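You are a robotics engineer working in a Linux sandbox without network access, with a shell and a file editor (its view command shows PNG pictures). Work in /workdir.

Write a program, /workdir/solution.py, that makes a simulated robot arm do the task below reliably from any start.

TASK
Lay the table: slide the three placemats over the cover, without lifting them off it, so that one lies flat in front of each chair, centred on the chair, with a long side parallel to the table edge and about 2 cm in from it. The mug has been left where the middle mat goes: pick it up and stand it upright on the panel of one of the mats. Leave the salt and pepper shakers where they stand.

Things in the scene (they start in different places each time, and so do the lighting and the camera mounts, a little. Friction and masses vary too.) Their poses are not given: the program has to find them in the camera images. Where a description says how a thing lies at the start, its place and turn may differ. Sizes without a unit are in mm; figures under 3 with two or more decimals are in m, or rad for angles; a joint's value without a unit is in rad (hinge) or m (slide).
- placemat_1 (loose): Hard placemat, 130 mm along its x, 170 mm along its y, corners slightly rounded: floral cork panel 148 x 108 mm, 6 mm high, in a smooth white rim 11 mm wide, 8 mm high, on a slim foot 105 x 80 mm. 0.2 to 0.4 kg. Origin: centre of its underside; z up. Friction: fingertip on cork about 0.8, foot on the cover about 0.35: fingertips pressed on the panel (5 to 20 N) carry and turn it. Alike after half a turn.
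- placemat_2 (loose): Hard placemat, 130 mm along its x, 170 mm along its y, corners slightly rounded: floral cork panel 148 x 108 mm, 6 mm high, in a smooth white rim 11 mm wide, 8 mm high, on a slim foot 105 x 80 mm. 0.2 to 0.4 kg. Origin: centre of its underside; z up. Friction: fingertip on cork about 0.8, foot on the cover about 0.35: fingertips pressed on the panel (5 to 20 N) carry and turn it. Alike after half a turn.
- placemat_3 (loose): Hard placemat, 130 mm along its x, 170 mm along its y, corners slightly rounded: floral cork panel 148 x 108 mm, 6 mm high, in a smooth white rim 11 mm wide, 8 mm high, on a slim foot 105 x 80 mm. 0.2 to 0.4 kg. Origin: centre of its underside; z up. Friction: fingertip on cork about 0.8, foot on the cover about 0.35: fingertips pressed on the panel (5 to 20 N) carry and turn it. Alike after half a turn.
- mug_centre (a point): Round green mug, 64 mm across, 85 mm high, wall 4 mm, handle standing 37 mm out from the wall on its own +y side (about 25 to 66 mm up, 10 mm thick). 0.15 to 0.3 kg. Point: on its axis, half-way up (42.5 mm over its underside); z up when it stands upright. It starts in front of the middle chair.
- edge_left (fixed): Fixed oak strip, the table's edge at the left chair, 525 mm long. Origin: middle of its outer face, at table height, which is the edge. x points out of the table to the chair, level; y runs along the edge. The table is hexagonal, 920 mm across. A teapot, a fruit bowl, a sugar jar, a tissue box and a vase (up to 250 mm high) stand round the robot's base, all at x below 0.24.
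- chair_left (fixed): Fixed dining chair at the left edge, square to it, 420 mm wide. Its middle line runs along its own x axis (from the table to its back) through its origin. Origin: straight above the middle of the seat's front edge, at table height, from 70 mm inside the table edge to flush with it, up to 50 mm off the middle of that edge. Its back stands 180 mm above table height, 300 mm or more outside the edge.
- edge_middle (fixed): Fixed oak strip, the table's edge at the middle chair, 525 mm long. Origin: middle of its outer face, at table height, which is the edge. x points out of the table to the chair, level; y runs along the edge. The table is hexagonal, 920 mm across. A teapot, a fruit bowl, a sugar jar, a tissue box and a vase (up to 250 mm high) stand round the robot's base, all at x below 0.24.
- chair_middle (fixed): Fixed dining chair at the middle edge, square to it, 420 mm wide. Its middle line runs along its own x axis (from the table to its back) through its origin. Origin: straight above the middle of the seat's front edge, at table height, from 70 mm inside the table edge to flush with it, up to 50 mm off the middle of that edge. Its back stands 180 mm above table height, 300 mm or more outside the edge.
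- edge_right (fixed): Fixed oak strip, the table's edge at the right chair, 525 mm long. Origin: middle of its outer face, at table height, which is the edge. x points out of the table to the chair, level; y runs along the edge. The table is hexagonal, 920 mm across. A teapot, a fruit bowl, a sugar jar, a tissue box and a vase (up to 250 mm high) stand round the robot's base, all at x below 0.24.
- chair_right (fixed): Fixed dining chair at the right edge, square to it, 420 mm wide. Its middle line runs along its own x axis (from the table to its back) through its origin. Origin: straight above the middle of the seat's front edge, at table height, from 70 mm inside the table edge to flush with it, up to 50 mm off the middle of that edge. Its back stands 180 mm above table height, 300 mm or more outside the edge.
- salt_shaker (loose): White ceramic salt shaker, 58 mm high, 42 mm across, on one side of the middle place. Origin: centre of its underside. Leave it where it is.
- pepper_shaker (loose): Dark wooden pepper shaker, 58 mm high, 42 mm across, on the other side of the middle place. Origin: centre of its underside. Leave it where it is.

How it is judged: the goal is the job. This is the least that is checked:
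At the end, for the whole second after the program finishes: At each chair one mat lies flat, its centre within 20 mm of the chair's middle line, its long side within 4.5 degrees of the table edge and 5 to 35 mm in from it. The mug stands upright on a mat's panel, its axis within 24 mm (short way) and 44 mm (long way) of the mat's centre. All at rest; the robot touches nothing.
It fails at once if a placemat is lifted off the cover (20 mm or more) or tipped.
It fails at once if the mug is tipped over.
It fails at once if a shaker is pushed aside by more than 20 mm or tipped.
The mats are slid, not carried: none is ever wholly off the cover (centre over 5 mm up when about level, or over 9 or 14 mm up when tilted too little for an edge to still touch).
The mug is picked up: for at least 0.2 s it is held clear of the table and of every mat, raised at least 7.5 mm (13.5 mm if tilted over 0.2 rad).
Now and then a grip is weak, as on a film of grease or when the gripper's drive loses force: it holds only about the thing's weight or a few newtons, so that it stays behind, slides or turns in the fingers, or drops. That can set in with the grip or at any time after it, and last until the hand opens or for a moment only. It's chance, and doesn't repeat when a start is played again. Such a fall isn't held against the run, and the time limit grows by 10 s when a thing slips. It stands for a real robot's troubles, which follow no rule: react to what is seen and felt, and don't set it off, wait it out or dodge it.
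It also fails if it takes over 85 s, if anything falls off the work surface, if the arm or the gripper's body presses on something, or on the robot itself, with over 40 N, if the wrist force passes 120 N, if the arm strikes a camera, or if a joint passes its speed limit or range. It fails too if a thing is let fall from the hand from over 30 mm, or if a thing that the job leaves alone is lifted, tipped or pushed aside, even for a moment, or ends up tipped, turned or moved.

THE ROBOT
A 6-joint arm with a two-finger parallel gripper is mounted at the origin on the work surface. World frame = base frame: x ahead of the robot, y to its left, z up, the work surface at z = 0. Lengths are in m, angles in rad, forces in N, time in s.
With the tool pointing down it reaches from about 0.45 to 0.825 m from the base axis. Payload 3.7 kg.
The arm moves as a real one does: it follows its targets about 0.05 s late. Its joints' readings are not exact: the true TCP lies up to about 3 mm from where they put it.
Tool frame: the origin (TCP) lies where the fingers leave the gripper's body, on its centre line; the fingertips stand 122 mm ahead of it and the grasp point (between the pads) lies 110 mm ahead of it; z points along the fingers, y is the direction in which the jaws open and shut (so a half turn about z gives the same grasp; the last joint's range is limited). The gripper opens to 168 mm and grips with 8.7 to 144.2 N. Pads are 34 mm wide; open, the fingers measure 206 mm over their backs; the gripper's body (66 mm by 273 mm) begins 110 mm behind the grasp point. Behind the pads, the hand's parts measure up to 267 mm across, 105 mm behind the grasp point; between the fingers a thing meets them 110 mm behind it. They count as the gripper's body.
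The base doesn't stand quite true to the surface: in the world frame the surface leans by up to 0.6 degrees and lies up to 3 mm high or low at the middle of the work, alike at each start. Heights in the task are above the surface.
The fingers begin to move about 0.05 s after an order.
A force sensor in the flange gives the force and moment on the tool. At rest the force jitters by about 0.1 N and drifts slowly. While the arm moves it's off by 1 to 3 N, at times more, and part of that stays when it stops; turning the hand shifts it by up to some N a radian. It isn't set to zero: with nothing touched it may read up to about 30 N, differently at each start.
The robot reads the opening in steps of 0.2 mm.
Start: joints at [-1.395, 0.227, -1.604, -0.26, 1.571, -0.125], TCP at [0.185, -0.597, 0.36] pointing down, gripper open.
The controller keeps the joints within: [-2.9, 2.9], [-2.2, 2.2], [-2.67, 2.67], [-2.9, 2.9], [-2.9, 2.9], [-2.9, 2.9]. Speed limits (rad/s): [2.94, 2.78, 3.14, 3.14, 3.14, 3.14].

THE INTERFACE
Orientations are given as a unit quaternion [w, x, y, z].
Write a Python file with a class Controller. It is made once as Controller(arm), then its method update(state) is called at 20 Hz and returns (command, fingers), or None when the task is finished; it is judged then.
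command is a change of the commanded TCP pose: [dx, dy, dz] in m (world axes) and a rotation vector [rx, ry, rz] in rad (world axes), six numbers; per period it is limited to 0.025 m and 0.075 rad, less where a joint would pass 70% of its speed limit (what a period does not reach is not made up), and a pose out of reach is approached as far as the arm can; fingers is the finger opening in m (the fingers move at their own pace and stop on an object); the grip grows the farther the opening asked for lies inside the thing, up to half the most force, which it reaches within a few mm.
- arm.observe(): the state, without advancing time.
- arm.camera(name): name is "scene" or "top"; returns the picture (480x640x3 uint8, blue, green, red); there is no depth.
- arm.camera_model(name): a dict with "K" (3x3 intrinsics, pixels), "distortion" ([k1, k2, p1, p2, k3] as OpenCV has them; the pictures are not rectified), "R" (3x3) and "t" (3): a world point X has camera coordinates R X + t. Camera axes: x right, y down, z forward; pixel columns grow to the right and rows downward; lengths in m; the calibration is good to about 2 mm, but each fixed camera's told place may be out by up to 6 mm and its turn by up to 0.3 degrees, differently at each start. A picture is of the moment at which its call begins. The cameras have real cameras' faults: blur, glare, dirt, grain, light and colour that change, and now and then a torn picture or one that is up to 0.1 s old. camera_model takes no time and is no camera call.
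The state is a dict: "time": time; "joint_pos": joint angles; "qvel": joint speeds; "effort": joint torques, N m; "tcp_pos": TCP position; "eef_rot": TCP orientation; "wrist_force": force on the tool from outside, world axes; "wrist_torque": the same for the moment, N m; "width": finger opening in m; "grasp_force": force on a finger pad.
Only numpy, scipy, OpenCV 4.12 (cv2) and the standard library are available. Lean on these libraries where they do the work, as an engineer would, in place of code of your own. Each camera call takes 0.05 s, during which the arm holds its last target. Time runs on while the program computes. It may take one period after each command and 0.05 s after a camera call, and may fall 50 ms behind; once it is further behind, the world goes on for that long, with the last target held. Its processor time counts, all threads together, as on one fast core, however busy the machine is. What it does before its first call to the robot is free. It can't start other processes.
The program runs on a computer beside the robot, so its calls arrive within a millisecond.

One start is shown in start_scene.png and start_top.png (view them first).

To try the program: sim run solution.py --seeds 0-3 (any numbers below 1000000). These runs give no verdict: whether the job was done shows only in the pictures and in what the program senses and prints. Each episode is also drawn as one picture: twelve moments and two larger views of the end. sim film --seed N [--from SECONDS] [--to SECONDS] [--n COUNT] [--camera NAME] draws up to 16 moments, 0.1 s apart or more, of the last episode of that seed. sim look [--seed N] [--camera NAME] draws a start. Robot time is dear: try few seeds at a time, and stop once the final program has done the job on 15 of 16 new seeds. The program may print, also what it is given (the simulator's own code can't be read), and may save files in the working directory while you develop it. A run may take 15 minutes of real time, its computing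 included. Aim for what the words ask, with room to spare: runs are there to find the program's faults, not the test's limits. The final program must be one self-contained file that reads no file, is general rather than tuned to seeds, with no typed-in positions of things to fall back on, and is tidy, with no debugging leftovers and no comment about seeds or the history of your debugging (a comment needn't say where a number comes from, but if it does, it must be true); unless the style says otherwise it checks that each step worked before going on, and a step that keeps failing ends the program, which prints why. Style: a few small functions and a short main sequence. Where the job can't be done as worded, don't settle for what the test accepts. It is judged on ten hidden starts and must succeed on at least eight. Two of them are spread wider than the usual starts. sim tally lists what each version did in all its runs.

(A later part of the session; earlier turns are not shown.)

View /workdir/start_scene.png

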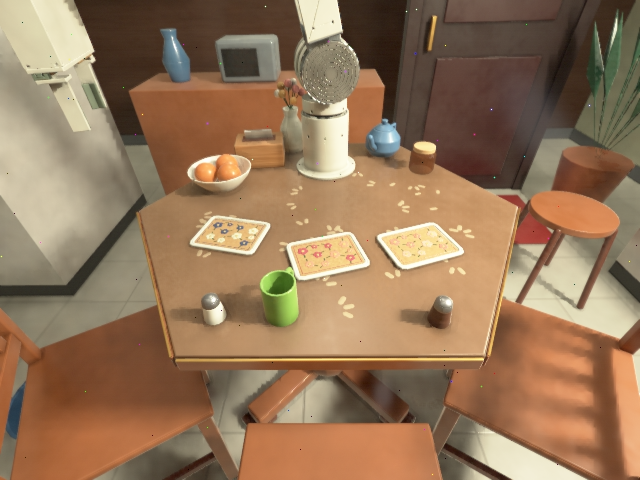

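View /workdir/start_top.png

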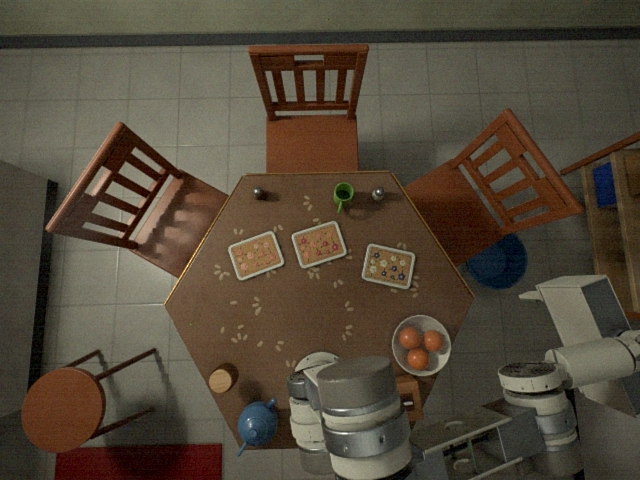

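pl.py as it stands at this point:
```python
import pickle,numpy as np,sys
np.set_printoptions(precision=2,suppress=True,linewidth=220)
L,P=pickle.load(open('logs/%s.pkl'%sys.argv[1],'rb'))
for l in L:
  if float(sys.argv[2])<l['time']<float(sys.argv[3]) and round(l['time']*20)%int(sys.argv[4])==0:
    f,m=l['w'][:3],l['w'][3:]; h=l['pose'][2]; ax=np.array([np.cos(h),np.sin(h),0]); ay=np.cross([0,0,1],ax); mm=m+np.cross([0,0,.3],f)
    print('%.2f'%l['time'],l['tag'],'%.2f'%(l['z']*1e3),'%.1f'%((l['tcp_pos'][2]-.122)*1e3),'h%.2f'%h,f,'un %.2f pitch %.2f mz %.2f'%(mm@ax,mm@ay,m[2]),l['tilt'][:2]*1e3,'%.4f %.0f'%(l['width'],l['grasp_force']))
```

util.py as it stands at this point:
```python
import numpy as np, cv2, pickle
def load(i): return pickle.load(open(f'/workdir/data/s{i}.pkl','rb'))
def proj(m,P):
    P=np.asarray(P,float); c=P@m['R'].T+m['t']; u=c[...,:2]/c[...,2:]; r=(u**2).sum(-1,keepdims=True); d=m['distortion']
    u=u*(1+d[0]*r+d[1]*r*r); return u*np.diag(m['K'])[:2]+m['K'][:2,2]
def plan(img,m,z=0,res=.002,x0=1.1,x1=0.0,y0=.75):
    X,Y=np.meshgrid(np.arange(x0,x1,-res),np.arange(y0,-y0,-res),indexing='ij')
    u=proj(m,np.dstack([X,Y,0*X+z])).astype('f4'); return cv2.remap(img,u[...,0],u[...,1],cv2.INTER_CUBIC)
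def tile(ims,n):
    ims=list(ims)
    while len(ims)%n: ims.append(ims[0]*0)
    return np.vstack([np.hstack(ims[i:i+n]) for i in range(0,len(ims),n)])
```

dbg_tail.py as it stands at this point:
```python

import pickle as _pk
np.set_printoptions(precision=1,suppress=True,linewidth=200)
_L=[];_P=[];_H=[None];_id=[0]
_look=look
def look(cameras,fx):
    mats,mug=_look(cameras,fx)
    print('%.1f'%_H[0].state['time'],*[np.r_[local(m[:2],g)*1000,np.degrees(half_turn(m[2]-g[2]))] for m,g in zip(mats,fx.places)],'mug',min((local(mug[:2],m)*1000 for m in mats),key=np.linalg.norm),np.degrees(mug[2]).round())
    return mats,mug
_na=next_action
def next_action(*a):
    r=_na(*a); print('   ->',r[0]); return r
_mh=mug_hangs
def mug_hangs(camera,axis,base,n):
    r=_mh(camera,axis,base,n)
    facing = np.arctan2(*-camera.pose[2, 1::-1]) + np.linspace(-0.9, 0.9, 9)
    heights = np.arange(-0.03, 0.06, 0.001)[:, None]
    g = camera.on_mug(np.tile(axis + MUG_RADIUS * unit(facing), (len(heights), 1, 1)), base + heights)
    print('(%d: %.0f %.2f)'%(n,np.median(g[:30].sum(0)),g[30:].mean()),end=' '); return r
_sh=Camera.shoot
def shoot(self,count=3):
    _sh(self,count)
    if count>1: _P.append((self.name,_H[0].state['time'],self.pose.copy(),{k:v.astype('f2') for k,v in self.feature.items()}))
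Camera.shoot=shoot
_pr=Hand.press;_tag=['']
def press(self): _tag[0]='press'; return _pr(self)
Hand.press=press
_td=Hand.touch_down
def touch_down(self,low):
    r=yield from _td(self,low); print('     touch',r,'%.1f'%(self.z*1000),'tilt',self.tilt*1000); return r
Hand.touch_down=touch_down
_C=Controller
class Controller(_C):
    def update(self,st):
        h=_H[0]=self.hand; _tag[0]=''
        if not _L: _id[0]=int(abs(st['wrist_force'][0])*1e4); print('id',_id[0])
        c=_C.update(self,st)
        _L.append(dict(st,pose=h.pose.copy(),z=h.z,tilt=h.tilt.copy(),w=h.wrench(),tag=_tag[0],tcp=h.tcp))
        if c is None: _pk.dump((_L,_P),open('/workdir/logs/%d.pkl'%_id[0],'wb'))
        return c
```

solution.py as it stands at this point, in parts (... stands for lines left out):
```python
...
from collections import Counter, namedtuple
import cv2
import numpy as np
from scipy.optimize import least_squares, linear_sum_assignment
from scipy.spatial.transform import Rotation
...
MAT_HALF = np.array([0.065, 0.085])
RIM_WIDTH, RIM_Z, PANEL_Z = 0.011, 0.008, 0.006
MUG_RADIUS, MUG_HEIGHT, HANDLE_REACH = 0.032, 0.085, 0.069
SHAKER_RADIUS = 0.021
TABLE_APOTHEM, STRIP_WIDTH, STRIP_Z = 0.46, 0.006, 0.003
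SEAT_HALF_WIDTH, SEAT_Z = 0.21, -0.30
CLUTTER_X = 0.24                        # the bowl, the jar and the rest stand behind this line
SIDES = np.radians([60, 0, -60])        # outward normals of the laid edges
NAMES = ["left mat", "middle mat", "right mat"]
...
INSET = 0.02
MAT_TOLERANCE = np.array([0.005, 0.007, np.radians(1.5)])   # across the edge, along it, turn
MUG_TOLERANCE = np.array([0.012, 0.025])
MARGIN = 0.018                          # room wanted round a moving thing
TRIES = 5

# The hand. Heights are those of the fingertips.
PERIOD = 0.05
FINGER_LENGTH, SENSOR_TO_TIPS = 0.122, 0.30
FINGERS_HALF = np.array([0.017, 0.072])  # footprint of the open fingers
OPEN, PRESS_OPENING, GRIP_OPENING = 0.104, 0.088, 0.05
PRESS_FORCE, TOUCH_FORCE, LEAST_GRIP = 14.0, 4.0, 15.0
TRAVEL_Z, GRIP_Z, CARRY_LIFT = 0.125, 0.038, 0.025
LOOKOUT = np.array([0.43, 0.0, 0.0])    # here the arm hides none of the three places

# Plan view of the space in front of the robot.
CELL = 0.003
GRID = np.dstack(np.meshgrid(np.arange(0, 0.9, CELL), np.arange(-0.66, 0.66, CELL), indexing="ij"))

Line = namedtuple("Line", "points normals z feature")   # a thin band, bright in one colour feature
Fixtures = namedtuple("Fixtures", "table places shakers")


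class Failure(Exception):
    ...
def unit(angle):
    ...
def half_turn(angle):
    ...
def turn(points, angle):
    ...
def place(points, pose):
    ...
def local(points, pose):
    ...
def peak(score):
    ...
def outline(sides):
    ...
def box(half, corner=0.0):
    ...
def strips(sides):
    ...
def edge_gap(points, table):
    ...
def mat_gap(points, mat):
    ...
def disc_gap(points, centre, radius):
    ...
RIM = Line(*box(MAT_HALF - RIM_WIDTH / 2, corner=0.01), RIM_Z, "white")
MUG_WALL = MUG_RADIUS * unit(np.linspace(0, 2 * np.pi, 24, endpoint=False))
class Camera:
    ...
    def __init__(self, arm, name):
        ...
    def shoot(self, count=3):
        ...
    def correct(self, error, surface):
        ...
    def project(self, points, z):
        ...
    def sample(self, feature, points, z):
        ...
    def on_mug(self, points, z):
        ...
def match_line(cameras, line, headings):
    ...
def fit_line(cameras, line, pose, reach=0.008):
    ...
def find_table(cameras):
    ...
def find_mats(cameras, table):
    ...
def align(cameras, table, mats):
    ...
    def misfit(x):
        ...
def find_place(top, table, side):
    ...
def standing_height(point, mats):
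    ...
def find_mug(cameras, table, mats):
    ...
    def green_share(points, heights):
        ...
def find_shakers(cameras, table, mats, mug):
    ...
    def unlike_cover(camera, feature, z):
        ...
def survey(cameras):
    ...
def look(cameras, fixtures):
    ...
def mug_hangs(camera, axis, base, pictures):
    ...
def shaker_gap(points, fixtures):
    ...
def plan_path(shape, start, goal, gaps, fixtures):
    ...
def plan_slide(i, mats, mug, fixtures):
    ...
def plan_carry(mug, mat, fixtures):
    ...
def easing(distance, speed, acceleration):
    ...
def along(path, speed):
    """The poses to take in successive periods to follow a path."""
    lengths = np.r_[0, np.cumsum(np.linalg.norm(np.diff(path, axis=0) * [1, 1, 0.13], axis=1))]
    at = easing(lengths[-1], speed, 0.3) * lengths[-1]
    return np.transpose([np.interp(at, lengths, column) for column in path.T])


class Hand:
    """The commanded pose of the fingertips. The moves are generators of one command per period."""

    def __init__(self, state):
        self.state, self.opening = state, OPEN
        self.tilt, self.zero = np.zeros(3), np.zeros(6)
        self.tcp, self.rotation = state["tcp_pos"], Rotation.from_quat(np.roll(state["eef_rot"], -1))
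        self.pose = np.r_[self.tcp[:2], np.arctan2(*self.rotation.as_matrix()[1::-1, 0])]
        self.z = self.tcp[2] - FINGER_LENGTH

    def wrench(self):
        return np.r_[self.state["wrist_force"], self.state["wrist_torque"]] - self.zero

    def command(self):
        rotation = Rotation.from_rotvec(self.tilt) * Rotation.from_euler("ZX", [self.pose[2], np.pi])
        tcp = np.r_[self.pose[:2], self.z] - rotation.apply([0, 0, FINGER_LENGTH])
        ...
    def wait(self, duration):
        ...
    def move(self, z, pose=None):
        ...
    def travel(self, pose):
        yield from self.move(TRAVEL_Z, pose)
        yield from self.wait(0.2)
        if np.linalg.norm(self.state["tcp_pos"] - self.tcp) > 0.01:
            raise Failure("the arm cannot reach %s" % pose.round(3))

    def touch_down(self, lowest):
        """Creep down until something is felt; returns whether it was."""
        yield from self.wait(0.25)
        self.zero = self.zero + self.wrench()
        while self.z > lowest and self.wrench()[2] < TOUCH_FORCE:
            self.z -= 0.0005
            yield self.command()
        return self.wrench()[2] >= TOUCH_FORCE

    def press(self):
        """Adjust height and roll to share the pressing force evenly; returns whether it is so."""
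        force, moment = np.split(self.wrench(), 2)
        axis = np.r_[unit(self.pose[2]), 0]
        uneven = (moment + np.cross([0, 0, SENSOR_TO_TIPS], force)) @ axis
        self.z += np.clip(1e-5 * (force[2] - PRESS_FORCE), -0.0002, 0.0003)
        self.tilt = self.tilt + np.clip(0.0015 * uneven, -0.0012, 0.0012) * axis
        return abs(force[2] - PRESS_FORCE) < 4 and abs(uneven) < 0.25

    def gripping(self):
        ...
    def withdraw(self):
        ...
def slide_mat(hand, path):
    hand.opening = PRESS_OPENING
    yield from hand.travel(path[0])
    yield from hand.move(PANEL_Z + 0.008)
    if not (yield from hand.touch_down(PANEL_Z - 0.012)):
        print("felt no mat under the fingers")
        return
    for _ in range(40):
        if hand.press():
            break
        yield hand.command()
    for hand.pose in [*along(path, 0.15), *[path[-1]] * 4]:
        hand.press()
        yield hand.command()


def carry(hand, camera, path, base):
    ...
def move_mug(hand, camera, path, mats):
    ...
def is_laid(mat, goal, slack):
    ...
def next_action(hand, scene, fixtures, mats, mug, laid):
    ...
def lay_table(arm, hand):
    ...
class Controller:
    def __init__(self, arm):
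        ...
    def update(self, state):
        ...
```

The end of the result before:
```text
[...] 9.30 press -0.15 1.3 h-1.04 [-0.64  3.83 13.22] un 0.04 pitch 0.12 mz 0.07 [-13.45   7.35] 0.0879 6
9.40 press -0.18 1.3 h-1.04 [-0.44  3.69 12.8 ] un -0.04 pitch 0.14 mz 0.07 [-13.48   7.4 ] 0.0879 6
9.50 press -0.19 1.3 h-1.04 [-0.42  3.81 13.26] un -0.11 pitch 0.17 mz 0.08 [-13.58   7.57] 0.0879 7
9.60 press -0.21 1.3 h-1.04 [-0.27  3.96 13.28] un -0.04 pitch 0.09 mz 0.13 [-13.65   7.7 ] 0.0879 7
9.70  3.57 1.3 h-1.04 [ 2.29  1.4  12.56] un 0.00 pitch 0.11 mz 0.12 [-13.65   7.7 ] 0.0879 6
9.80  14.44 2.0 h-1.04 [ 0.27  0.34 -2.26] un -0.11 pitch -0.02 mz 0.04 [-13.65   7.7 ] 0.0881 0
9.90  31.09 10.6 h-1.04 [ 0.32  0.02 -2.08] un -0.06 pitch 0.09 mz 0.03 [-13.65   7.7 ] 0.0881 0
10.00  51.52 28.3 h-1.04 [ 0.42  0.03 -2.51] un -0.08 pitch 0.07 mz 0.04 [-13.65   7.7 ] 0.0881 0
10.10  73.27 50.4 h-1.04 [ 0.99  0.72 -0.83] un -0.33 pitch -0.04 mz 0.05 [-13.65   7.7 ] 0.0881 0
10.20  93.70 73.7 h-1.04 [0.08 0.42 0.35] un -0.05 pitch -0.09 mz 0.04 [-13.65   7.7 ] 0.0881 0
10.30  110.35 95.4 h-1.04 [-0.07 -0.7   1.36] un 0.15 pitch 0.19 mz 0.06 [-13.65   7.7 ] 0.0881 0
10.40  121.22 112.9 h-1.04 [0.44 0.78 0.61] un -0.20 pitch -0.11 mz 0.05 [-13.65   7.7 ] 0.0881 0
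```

```bash
cd /workdir; python3 - <<'E'
s=open('solution.py').read()
def rep(a,b):
    global s
    assert s.count(a)==1,a
    s=s.replace(a,b)
rep('''class Hand:
''','''class WristSensor:
    """Force and moment since the last zeroing. Part of the sensor's offset turns with the hand;
    that part is learnt from the zeroings at different headings."""

    def __init__(self):
        self.headings, self.readings = [], []
        self.turning = np.zeros(2)      # horizontal force and moment, as complex numbers

    def zero(self, reading, heading):
        self.headings.append(np.exp(1j * heading))
        self.readings.append(reading)
        spread = self.headings - np.mean(self.headings)
        horizontal = np.array(self.readings)[..., :2] @ [1, 1j]
        self.turning = spread.conj() @ horizontal / (np.sum(abs(spread) ** 2) + 0.05)

    def load(self, reading, heading):
        shift = self.turning * (np.exp(1j * heading) - self.headings[-1])
        return reading - self.readings[-1] - np.c_[shift.real, shift.imag, [0, 0]]


class Hand:
''')
rep('''        self.tilt, self.zero = np.zeros(3), np.zeros(6)
''','''        self.tilt, self.sensor = np.zeros(3), WristSensor()
''')
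rep('''FINGER_LENGTH

    def wrench(self):
        return np.r_[self.state["wrist_force"], self.state["wrist_torque"]] - self.zero
''','''FINGER_LENGTH
        self.sensor.zero(self.reading(), self.pose[2])

    def reading(self):
        return np.array([self.state["wrist_force"], self.state["wrist_torque"]])

    def load(self):
        return self.sensor.load(self.reading(), self.pose[2])
''')
rep('''        yield from self.wait(0.25)
        self.zero = self.zero + self.wrench()
        while self.z > lowest and self.wrench()[2] < TOUCH_FORCE:
            self.z -= 0.0005
            yield self.command()
        return self.wrench()[2] >= TOUCH_FORCE
''','''        yield from self.wait(0.2)
        readings = []
        while self.z > lowest:
            self.z -= CREEP
            yield self.command()
            readings.append(self.reading())
            if len(readings) == 5:
                self.sensor.zero(np.mean(readings, 0), self.pose[2])
            if len(readings) > 5 and self.load()[0, 2] > TOUCH_FORCE:
                self.z += CREEP
                return True
        return False
''')
rep('np.split(self.wrench(), 2)','self.load()')
rep('[1, 1, 0.13]','[1, 1, 0.22]')
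rep('14.0, 4.0, 15.0\n','15.0, 3.0, 15.0\nCREEP = 0.0004                          # descent per period while feeling for contact\n')
rep('''    for _ in range(40):
        if hand.press():
            break
        yield hand.command()
''','''    even = 0
    for _ in range(40):
        even = even + 1 if hand.press() else 0
        yield hand.command()
        if even == 3:
            break
''')
open('solution.py','w').write(s)
E
sed -i 's/w=h.wrench()/w=h.load().ravel()/' dbg_tail.py; cat solution.py dbg_tail.py > dbg.py; sim run dbg.py --seeds 4-7
```

```text
seed 4: ran (61.81 s, 2.36 s of it while the program computed)
  peaks (forces smoothed over 0.04 s; joint_speed as a share of its limit): {'wrist_N': 25.33, 'joint_speed': 0.33}
  printed:
    id 177481
    0.0 [-87.5 177.4 -49.7] [-75.1 106.8  -4.2] [-88.6 -55.9  84.2] mug [  56.5 -230.6] 180.0
       -> right mat
         touch True 1.2 tilt [0. 0. 0.]
    14.8 [-87.4 177.5 -49.6] [-75.3 107.3  -4.4] [-6.1 -1.1  0.4] mug [  57.8 -230.7] 180.0
       -> right mat
         touch True 0.0 tilt [-7.   7.2  0. ]
    24.4 [-87.5 177.4 -49.7] [-75.3 107.3  -4.4] [-0.1 -0.3  0.3] mug [  57.7 -230.7] 180.0
       -> left mat
         touch True 3.2 tilt [-6.9  7.   0. ]
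    37.9 [-0.6 -0.8 -0.5] [-75.2 106.9  -4.3] [-0.  -0.3  0.4] mug [  57.1 -230.3] 180.0
       -> middle mat
         touch True 0.4 tilt [-4.6  9.3  0. ]
    48.6 [-0.6 -0.9 -0.5] [0.5 2.1 0.7] [-0.1 -0.3  0.3] mug [ -37.6 -128.7] 180.0
       -> mug
    (1: 0 0.88) (1: 1 0.88) (1: 0 0.94) (1: 1 0.96) (1: 2 0.95) (1: 0 0.95)      touch True 45.0 tilt [-6.   9.5  0. ]
    60.0 [-0.6 -0.8 -0.5] [0.4 2.  0.6] [-0.  -0.3  0.3] mug [0.2 0.8] 184.0
    the table is laid
seed 5: ran (62.66 s, 2.26 s of it while the program computed)
  peaks (forces smoothed over 0.04 s; joint_speed as a share of its limit): {'wrist_N': 24.39, 'joint_speed': 0.3}
  printed:
    id 35462
    0.0 [-46.5  75.9 -56.9] [-142.4  162.4   -5.5] [-61.2   2.4  56.4] mug [ 103. -180.] 328.0
       -> right mat
         touch True 0.8 tilt [0. 0. 0.]
    13.7 [-46.5  75.9 -56.9] [-142.3  162.1   -5.7] [-5.8  3.2  1. ] mug [ 102.9 -179.6] 328.0
       -> right mat
         touch True 0.4 tilt [-11.4   8.4   0. ]
    23.8 [-46.5  75.9 -56.9] [-142.3  162.1   -5.7] [-0.2  0.2  0.4] mug [ 102.9 -179.3] 328.0
       -> left mat
         touch True 2.8 tilt [-11.5   8.6   0. ]
    36.6 [-2.9 -1.6 -0.4] [-142.   161.9   -6.1] [-0.2  0.2  0.4] mug [ 103.1 -178.6] 328.0
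       -> mug
    (1: 1 0.99) (1: 3 1.00) (1: 4 0.99) (1: 3 0.99) (1: 3 0.99) (1: 6 0.96) (1: 4 0.93) (1: 4 0.91) (1: 1 0.91) (1: 2 0.86) (1: 2 0.87)      touch True 45.4 tilt [-9.6  4.7  0. ]
    49.7 [-2.9 -1.6 -0.4] [-142.   161.9   -6. ] [-0.7 -0.  -0.2] mug [-0.7  2.8] 328.0
       -> middle mat
         touch True 1.6 tilt [-9.6  4.7  0. ]
    60.9 [-2.9 -1.6 -0.4] [-0.8  2.5  0.2] [-0.3  0.  -0.3] mug [-1.   2.6] 328.0
    the table is laid
seed 6: ran (57.59 s, 2.84 s of it while the program computed)
  peaks (forces smoothed over 0.04 s; joint_speed as a share of its limit): {'wrist_N': 22.71, 'joint_speed': 0.28}
  printed:
    id 80105
    0.0 [-50.  -15.7 -85.4] [-152.7 -104.8  -24. ] [-70.4 -48.   66.2] mug [137.2  61.3] 264.0
       -> right mat
         touch True 0.8 tilt [0. 0. 0.]
    14.6 [-50.4 -15.9 -85.4] [-152.9 -104.9  -24. ] [-5.6  3.7  0.5] mug [137.5  61.5] 264.0
       -> right mat
         touch True 0.0 tilt [-7.6  6.3  0. ]
    24.5 [-50.4 -15.9 -85.4] [-153.6 -104.2  -23.4] [-5.3  1.4  6.3] mug [139.2  60. ] 264.0
       -> right mat
         touch True 0.4 tilt [-9.4  9.3  0. ]
    34.9 [-50.4 -15.7 -85.4] [-153.8 -104.4  -22.6] [-4.3  0.9  4.4] mug [140.4  57.9] 264.0
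       -> right mat
         touch True 0.4 tilt [-9.1 10.2  0. ]
    45.2 [-50.4 -15.8 -85.5] [-153.6 -104.2  -23.4] [-4.1  1.1  3.7] mug [138.9  59.8] 264.0
       -> right mat
         touch True 0.4 tilt [-8.4  9.8  0. ]
    55.7 [-50.4 -15.7 -85.4] [-153.3 -104.1  -23.3] [-3.7  1.2  4. ] mug [138.8  59.3] 264.0
       -> right mat
    stopped: the right mat is not in place after 5 tries
seed 7: ran (78.64 s, 2.89 s of it while the program computed)
  peaks (forces smoothed over 0.04 s; joint_speed as a share of its limit): {'wrist_N': 27.46, 'joint_speed': 0.33}
  printed:
    id 42402
    0.0 [-49.7 111.6 -73.2] [-126.8  -67.3  -14.9] [-60.1   6.8  85.5] mug [  7.4 164.4] 268.0
       -> right mat
         touch True 0.8 tilt [0. 0. 0.]
    15.2 [-49.7 111.6 -73.2] [-127.3  -67.8  -15. ] [-7.   2.8  0.8] mug [  7.5 164.9] 4.0
       -> right mat
         touch True 0.4 tilt [-9.4  9.4  0. ]
    25.2 [-49.7 111.6 -73.2] [-126.9  -67.6  -15. ] [-0.2  0.1  0.3] mug [  7.4 164.6] 8.0
       -> left mat
         touch True 3.2 tilt [-9.2  9.1  0. ]
    38.7 [-2.2  2.  -3. ] [-126.9  -67.5  -14.7] [-0.2  0.1  0.3] mug [  8.2 164.5] 8.0
       -> left mat
         touch True 2.0 tilt [-9.6  7.2  0. ]
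    49.7 [-0.1 -0.4 -0.3] [-127.   -67.7  -14.7] [-0.2  0.1  0.3] mug [  8.3 164.6] 8.0
       -> mug
    no firm grip on the mug
    55.4 [-0.1 -0.4 -0.3] [-127.   -67.8  -14.7] [-0.2  0.1  0.3] mug [ 11.2 194.1] 4.0
       -> middle mat
         touch True 0.8 tilt [-7.4 10.9  0. ]
    65.1 [-0.1 -0.4 -0.3] [ 0.4 -2.1 -0.4] [-0.1  0.1  0.5] mug [-68.4 118.7] 264.0
       -> mug
    (1: 0 0.70) (1: 0 0.71) (1: 0 0.69) (1: 0 0.67) (1: 1 0.69) (1: 0 0.62)      touch True 44.6 tilt [0.1 9.6 0. ]
    76.7 [-0.1 -0.4 -0.3] [ 0.6 -2.  -0.7] [-0.1  0.1  0.5] mug [-0.7  0.8] 260.0
    the table is laid
seed 4 drawn, picture: /workdir/pics/film_21_4.png
seed 5 drawn, picture: /workdir/pics/film_21_5.png
seed 6 drawn, picture: /workdir/pics/film_21_6.png
seed 7 drawn, picture: /workdir/pics/film_21_7.png
4 run
```

```bash
cd /workdir; python3 pl.py 80105 18.3 22.5 1; cat > v.py <<'E'
import pickle,numpy as np,sys,cv2
from util import tile
L,P=pickle.load(open('logs/%s.pkl'%sys.argv[1],'rb'))
def rgb(f):
    b=f['white'].astype('f4'); r=b-f['grey']; g=r-f['red']; return (np.exp(np.dstack([b,g,r]))-20).clip(0,255).astype('u1')
ims=[cv2.resize(rgb(p[3])[130:400,100:540] if p[0]=='top' else rgb(p[3])[130:400,100:540],None,fx=2,fy=2,interpolation=cv2.INTER_CUBIC) for p in P if float(sys.argv[2])<=p[1]<=float(sys.argv[3])]
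cv2.imwrite('pics/v.png',tile(ims,2))
E
python3 v.py 80105 10 40
```

View /workdir/pics/v.png

```text
18.32  14.00 11.8 h-1.03 [-0.47  0.21 -2.27] un 0.09 pitch -0.08 mz 0.04 [-7.64  6.28] 0.0881 0
18.38  14.00 12.8 h-1.03 [-0.35  0.24 -1.36] un 0.07 pitch -0.09 mz 0.03 [-7.64  6.28] 0.0881 0
18.43  14.00 14.4 h-1.03 [ 0.12  0.52 -0.37] un -0.09 pitch -0.11 mz 0.02 [-7.64  6.28] 0.0881 0
18.48  13.60 15.8 h-1.03 [0.07 0.16 0.29] un -0.01 pitch -0.03 mz 0.05 [-7.64  6.28] 0.0881 0
18.52  13.20 16.6 h-1.03 [0.29 0.62 0.36] un -0.15 pitch -0.09 mz 0.01 [-7.64  6.28] 0.0881 0
18.57  12.80 16.7 h-1.03 [ 0.15  0.11 -0.1 ] un -0.02 pitch 0.02 mz 0.04 [-7.64  6.28] 0.0881 0
18.62  12.40 16.4 h-1.03 [ 0.25  0.09 -0.06] un -0.06 pitch 0.03 mz 0.03 [-7.64  6.28] 0.0881 0
18.68  12.00 15.7 h-1.03 [ 0.08 -0.16  0.03] un 0.02 pitch 0.07 mz 0.02 [-7.64  6.28] 0.0881 0
18.73  11.60 14.8 h-1.03 [-0.03 -0.04 -0.2 ] un 0.01 pitch 0.01 mz 0.00 [-7.64  6.28] 0.0881 0
18.77  11.20 14.0 h-1.03 [ 0.11  0.08 -0.14] un -0.06 pitch -0.00 mz 0.00 [-7.64  6.28] 0.0881 0
18.82  10.80 13.2 h-1.03 [-0.21  0.1  -0.48] un 0.03 pitch -0.08 mz 0.02 [-7.64  6.28] 0.0881 0
18.88  10.40 12.5 h-1.03 [-0.41 -0.48 -0.71] un 0.17 pitch 0.06 mz -0.01 [-7.64  6.28] 0.0881 0
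18.93  10.00 12.0 h-1.03 [-0.43 -0.01 -0.16] un 0.10 pitch -0.06 mz 0.01 [-7.64  6.28] 0.0881 0
18.98  9.60 11.5 h-1.03 [-0.21 -0.1  -0.06] un 0.05 pitch -0.01 mz 0.00 [-7.64  6.28] 0.0881 0
19.02  9.20 11.0 h-1.03 [-0.21  0.11 -0.13] un 0.04 pitch -0.08 mz -0.00 [-7.64  6.28] 0.0881 0
19.07  8.80 10.6 h-1.03 [-0.18 -0.02 -0.09] un 0.02 pitch -0.02 mz -0.00 [-7.64  6.28] 0.0881 0
19.12  8.40 10.2 h-1.03 [-0.26 -0.25  0.02] un 0.10 pitch 0.02 mz 0.00 [-7.64  6.28] 0.0881 0
19.18  8.00 9.8 h-1.03 [-0.17  0.28 -0.07] un -0.02 pitch -0.11 mz -0.01 [-7.64  6.28] 0.0881 0
19.23  7.60 9.3 h-1.03 [-0.19  0.06 -0.49] un 0.03 pitch -0.05 mz -0.01 [-7.64  6.28] 0.0881 0
19.27  7.20 8.9 h-1.03 [ 0.06 -0.14 -0.4 ] un 0.01 pitch 0.04 mz -0.00 [-7.64  6.28] 0.0881 0
19.32  6.80 8.5 h-1.03 [ 0.09  0.01 -0.17] un -0.02 pitch 0.02 mz -0.00 [-7.64  6.28] 0.0881 0
19.38  6.40 8.1 h-1.03 [ 0.1  -0.05 -0.12] un -0.02 pitch 0.03 mz 0.00 [-7.64  6.28] 0.0881 0
19.43  6.00 7.7 h-1.03 [ 0.07 -0.23  0.01] un 0.01 pitch 0.06 mz 0.01 [-7.64  6.28] 0.0881 0
19.48  5.60 7.3 h-1.03 [-0.1  -0.12 -0.02] un 0.03 pitch 0.01 mz 0.02 [-7.64  6.28] 0.0881 0
19.52  5.20 6.9 h-1.03 [-0.23  0.03  0.02] un 0.04 pitch -0.03 mz 0.01 [-7.64  6.28] 0.0881 0
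19.57  4.80 6.5 h-1.03 [-0.01 -0.09  0.19] un 0.01 pitch 0.00 mz 0.01 [-7.64  6.28] 0.0881 0
19.62  4.40 6.1 h-1.03 [ 0.16 -0.08  0.1 ] un -0.03 pitch 0.03 mz 0.01 [-7.64  6.28] 0.0881 0
19.68  4.00 5.7 h-1.03 [ 0.15 -0.04  0.03] un -0.03 pitch 0.03 mz -0.01 [-7.64  6.28] 0.0881 0
19.73  3.60 5.3 h-1.03 [-0.    0.05 -0.12] un -0.03 pitch -0.01 mz 0.02 [-7.64  6.28] 0.0881 0
19.77  3.20 4.9 h-1.03 [ 0.01 -0.15 -0.01] un 0.01 pitch 0.03 mz 0.00 [-7.64  6.28] 0.0881 0
19.82  2.80 4.5 h-1.03 [ 0.16 -0.19 -0.13] un -0.02 pitch 0.06 mz 0.00 [-7.64  6.28] 0.0881 0
19.88  2.40 4.1 h-1.03 [ 0.22  0.   -0.16] un -0.08 pitch 0.05 mz 0.01 [-7.64  6.28] 0.0881 0
19.93  2.00 3.7 h-1.03 [-0.14  0.3  -0.13] un -0.02 pitch -0.10 mz -0.01 [-7.64  6.28] 0.0881 0
19.98  1.60 3.3 h-1.03 [-0.24  0.05 -0.02] un 0.04 pitch -0.04 mz 0.00 [-7.64  6.28] 0.0881 0
20.02  1.20 2.9 h-1.03 [-0.18  0.21  0.07] un 0.01 pitch -0.07 mz 0.01 [-7.64  6.28] 0.0881 0
20.07  0.80 2.5 h-1.03 [-0.1   0.28 -0.06] un -0.03 pitch -0.06 mz -0.01 [-7.64  6.28] 0.0881 0
20.12  0.40 2.1 h-1.03 [-0.12  0.13 -0.09] un 0.00 pitch -0.06 mz -0.00 [-7.64  6.28] 0.0881 0
20.18  0.00 1.7 h-1.03 [-0.01  0.32  0.3 ] un -0.05 pitch -0.08 mz 0.00 [-7.64  6.28] 0.0881 0
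20.23  -0.40 1.3 h-1.03 [-0.15  0.05  0.13] un 0.02 pitch -0.02 mz -0.01 [-7.64  6.28] 0.0881 0
20.27 press -0.01 1.2 h-1.03 [-4.19  3.47 13.66] un 0.09 pitch -0.06 mz -0.04 [-7.57  6.16] 0.0881 7
20.32 press -0.00 1.2 h-1.03 [-3.62  3.51 16.06] un -0.14 pitch 0.08 mz -0.03 [-7.68  6.34] 0.0881 8
20.38 press -0.01 1.2 h-1.03 [-3.42  3.31 13.84] un -0.13 pitch 0.02 mz -0.02 [-7.78  6.51] 0.0881 7
20.43 press -0.03 1.2 h-1.03 [-3.05  3.33 13.18] un -0.13 pitch 0.06 mz -0.04 [-7.88  6.67] 0.0881 7
20.48 press -0.05 1.2 h-1.03 [-2.8   3.54 13.04] un -0.17 pitch 0.04 mz 0.01 [-8.01  6.89] 0.0881 7
20.52 press -0.10 1.2 h-1.03 [ 0.05  0.04 10.39] un -0.03 pitch 0.17 mz 0.14 [-8.03  6.93] 0.0881 5
20.57 press -0.18 1.2 h-1.03 [ 1.16 -3.4   7.28] un 0.25 pitch 0.36 mz 0.02 [-7.84  6.61] 0.0881 3
20.62 press -0.24 1.2 h-1.03 [-0.15 -4.12  8.06] un 0.58 pitch 0.27 mz -0.05 [-7.4   5.87] 0.0879 4
20.68 press -0.31 1.2 h-1.03 [-0.27 -3.83  8.46] un 0.58 pitch 0.17 mz -0.05 [-6.95  5.12] 0.0879 5
20.73 press -0.37 1.2 h-1.04 [-0.05 -3.96  9.46] un 0.47 pitch 0.25 mz -0.02 [-6.59  4.52] 0.0879 5
20.77 press -0.42 1.2 h-1.04 [ 0.05 -3.85  9.91] un 0.37 pitch 0.30 mz 0.01 [-6.31  4.04] 0.0879 5
20.82 press -0.48 1.3 h-1.04 [-0.68 -0.11  8.95] un -0.16 pitch -0.30 mz 0.03 [-6.43  4.24] 0.0879 5
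20.88 press -0.50 1.2 h-1.04 [-1.35  5.21 12.32] un -0.69 pitch -0.18 mz -0.15 [-6.96  5.13] 0.0879 6
20.93 press -0.57 1.3 h-1.04 [-0.08  3.7   7.93] un -0.46 pitch -0.13 mz -0.13 [-7.31  5.73] 0.0879 4
20.98 press -0.61 1.3 h-1.04 [-0.38  4.5  11.15] un -0.66 pitch -0.20 mz -0.14 [-7.81  6.58] 0.0879 6
21.02 press -0.63 1.2 h-1.04 [-0.06  4.17 13.23] un -0.71 pitch 0.08 mz -0.18 [-8.35  7.5 ] 0.0879 7
21.07 press -0.64 1.2 h-1.04 [ 0.4   4.39 13.85] un -0.83 pitch 0.18 mz -0.13 [-8.95  8.54] 0.0879 7
21.12 press -0.65 1.2 h-1.04 [ 0.04  3.54 14.03] un -0.35 pitch 0.23 mz -0.03 [-9.22  8.99] 0.0879 7
21.18 press -0.66 1.1 h-1.04 [-0.8   4.32 14.11] un -0.07 pitch 0.12 mz -0.02 [-9.27  9.08] 0.0879 7
21.23 press -0.67 1.1 h-1.04 [-0.48  4.63 14.05] un -0.11 pitch 0.09 mz -0.03 [-9.36  9.23] 0.0879 7
21.27 press -0.67 1.1 h-1.04 [-0.71  4.69 14.6 ] un -0.04 pitch 0.10 mz -0.03 [-9.39  9.28] 0.0879 8
21.32 press -0.67 1.1 h-1.04 [-0.72  4.8  15.  ] un -0.00 pitch -0.01 mz -0.05 [-9.39  9.28] 0.0879 8
21.38 press -0.67 1.1 h-1.04 [-0.47  4.72 15.03] un -0.04 pitch 0.08 mz -0.04 [-9.42  9.33] 0.0879 8
21.43  0.28 1.1 h-1.04 [-0.45  4.81 14.81] un -0.07 pitch 0.04 mz -0.04 [-9.42  9.33] 0.0879 8
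21.48  3.12 1.1 h-1.04 [ 2.84  1.73 13.55] un -0.04 pitch 0.08 mz -0.06 [-9.42  9.33] 0.0879 7
21.52  7.74 1.2 h-1.04 [ 2.72 -0.59  5.56] un 0.19 pitch 0.08 mz -0.11 [-9.42  9.33] 0.0881 3
21.57  14.03 1.8 h-1.04 [-0.03 -0.52 -2.54] un 0.09 pitch 0.10 mz -0.00 [-9.42  9.33] 0.0881 0
21.62  21.77 4.7 h-1.04 [-0.48 -0.18 -3.11] un 0.15 pitch -0.03 mz -0.00 [-9.42  9.33] 0.0881 0
21.68  30.74 10.3 h-1.04 [-0.37  0.09 -2.93] un 0.08 pitch -0.08 mz 0.01 [-9.42  9.33] 0.0881 0
21.73  40.67 18.3 h-1.04 [-1.08  0.89 -1.71] un 0.15 pitch -0.42 mz -0.00 [-9.42  9.33] 0.0881 0
21.77  51.25 28.0 h-1.04 [-0.14  0.11 -1.26] un 0.04 pitch -0.09 mz 0.00 [-9.42  9.33] 0.0881 0
21.82  62.16 38.8 h-1.04 [ 0.73  0.98 -0.73] un -0.30 pitch -0.19 mz 0.01 [-9.42  9.33] 0.0881 0
21.88  73.07 50.3 h-1.04 [ 0.31 -0.02  0.54] un -0.05 pitch 0.01 mz 0.00 [-9.42  9.33] 0.0881 0
21.93  83.65 62.0 h-1.04 [-0.23  1.39  0.02] un -0.14 pitch -0.43 mz 0.03 [-9.42  9.33] 0.0881 0
21.98  93.58 73.6 h-1.04 [ 0.27  1.12 -0.97] un -0.22 pitch -0.30 mz 0.01 [-9.42  9.33] 0.0881 0
22.02  102.55 84.8 h-1.04 [-0.2  -0.34  0.64] un 0.12 pitch 0.02 mz 0.01 [-9.42  9.33] 0.0881 0
22.07  110.30 95.4 h-1.04 [-0.45 -0.09  0.13] un 0.14 pitch -0.05 mz -0.02 [-9.42  9.33] 0.0881 0
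22.12  116.58 104.8 h-1.04 [-0.97 -0.93  0.12] un 0.39 pitch 0.07 mz 0.01 [-9.42  9.33] 0.0881 0
22.18  121.21 113.0 h-1.04 [-0.15 -0.03  0.78] un 0.06 pitch -0.03 mz -0.00 [-9.42  9.33] 0.0881 0
22.23  124.05 119.5 h-1.04 [-0.23 -0.2   1.16] un 0.09 pitch 0.00 mz 0.01 [-9.42  9.33] 0.0881 0
22.27  125.00 124.3 h-1.04 [-1.07 -0.3   1.5 ] un 0.34 pitch -0.08 mz 0.01 [-9.42  9.33] 0.0881 0
22.32  125.00 127.1 h-1.04 [-1.29  0.19  1.53] un 0.31 pitch -0.24 mz 0.00 [-9.42  9.33] 0.0881 0
22.38  125.00 127.8 h-1.03 [ 0.14 -0.71  1.08] un 0.10 pitch 0.14 mz 0.01 [-9.42  9.33] 0.0881 0
22.43  125.00 127.1 h-1.03 [-0.3  -1.07 -0.24] un 0.17 pitch 0.14 mz 0.02 [-9.42  9.33] 0.0914 0
22.48  125.00 126.0 h-1.01 [-0.12 -1.12 -0.63] un 0.09 pitch 0.13 mz 0.00 [-9.42  9.33] 0.0976 0
```

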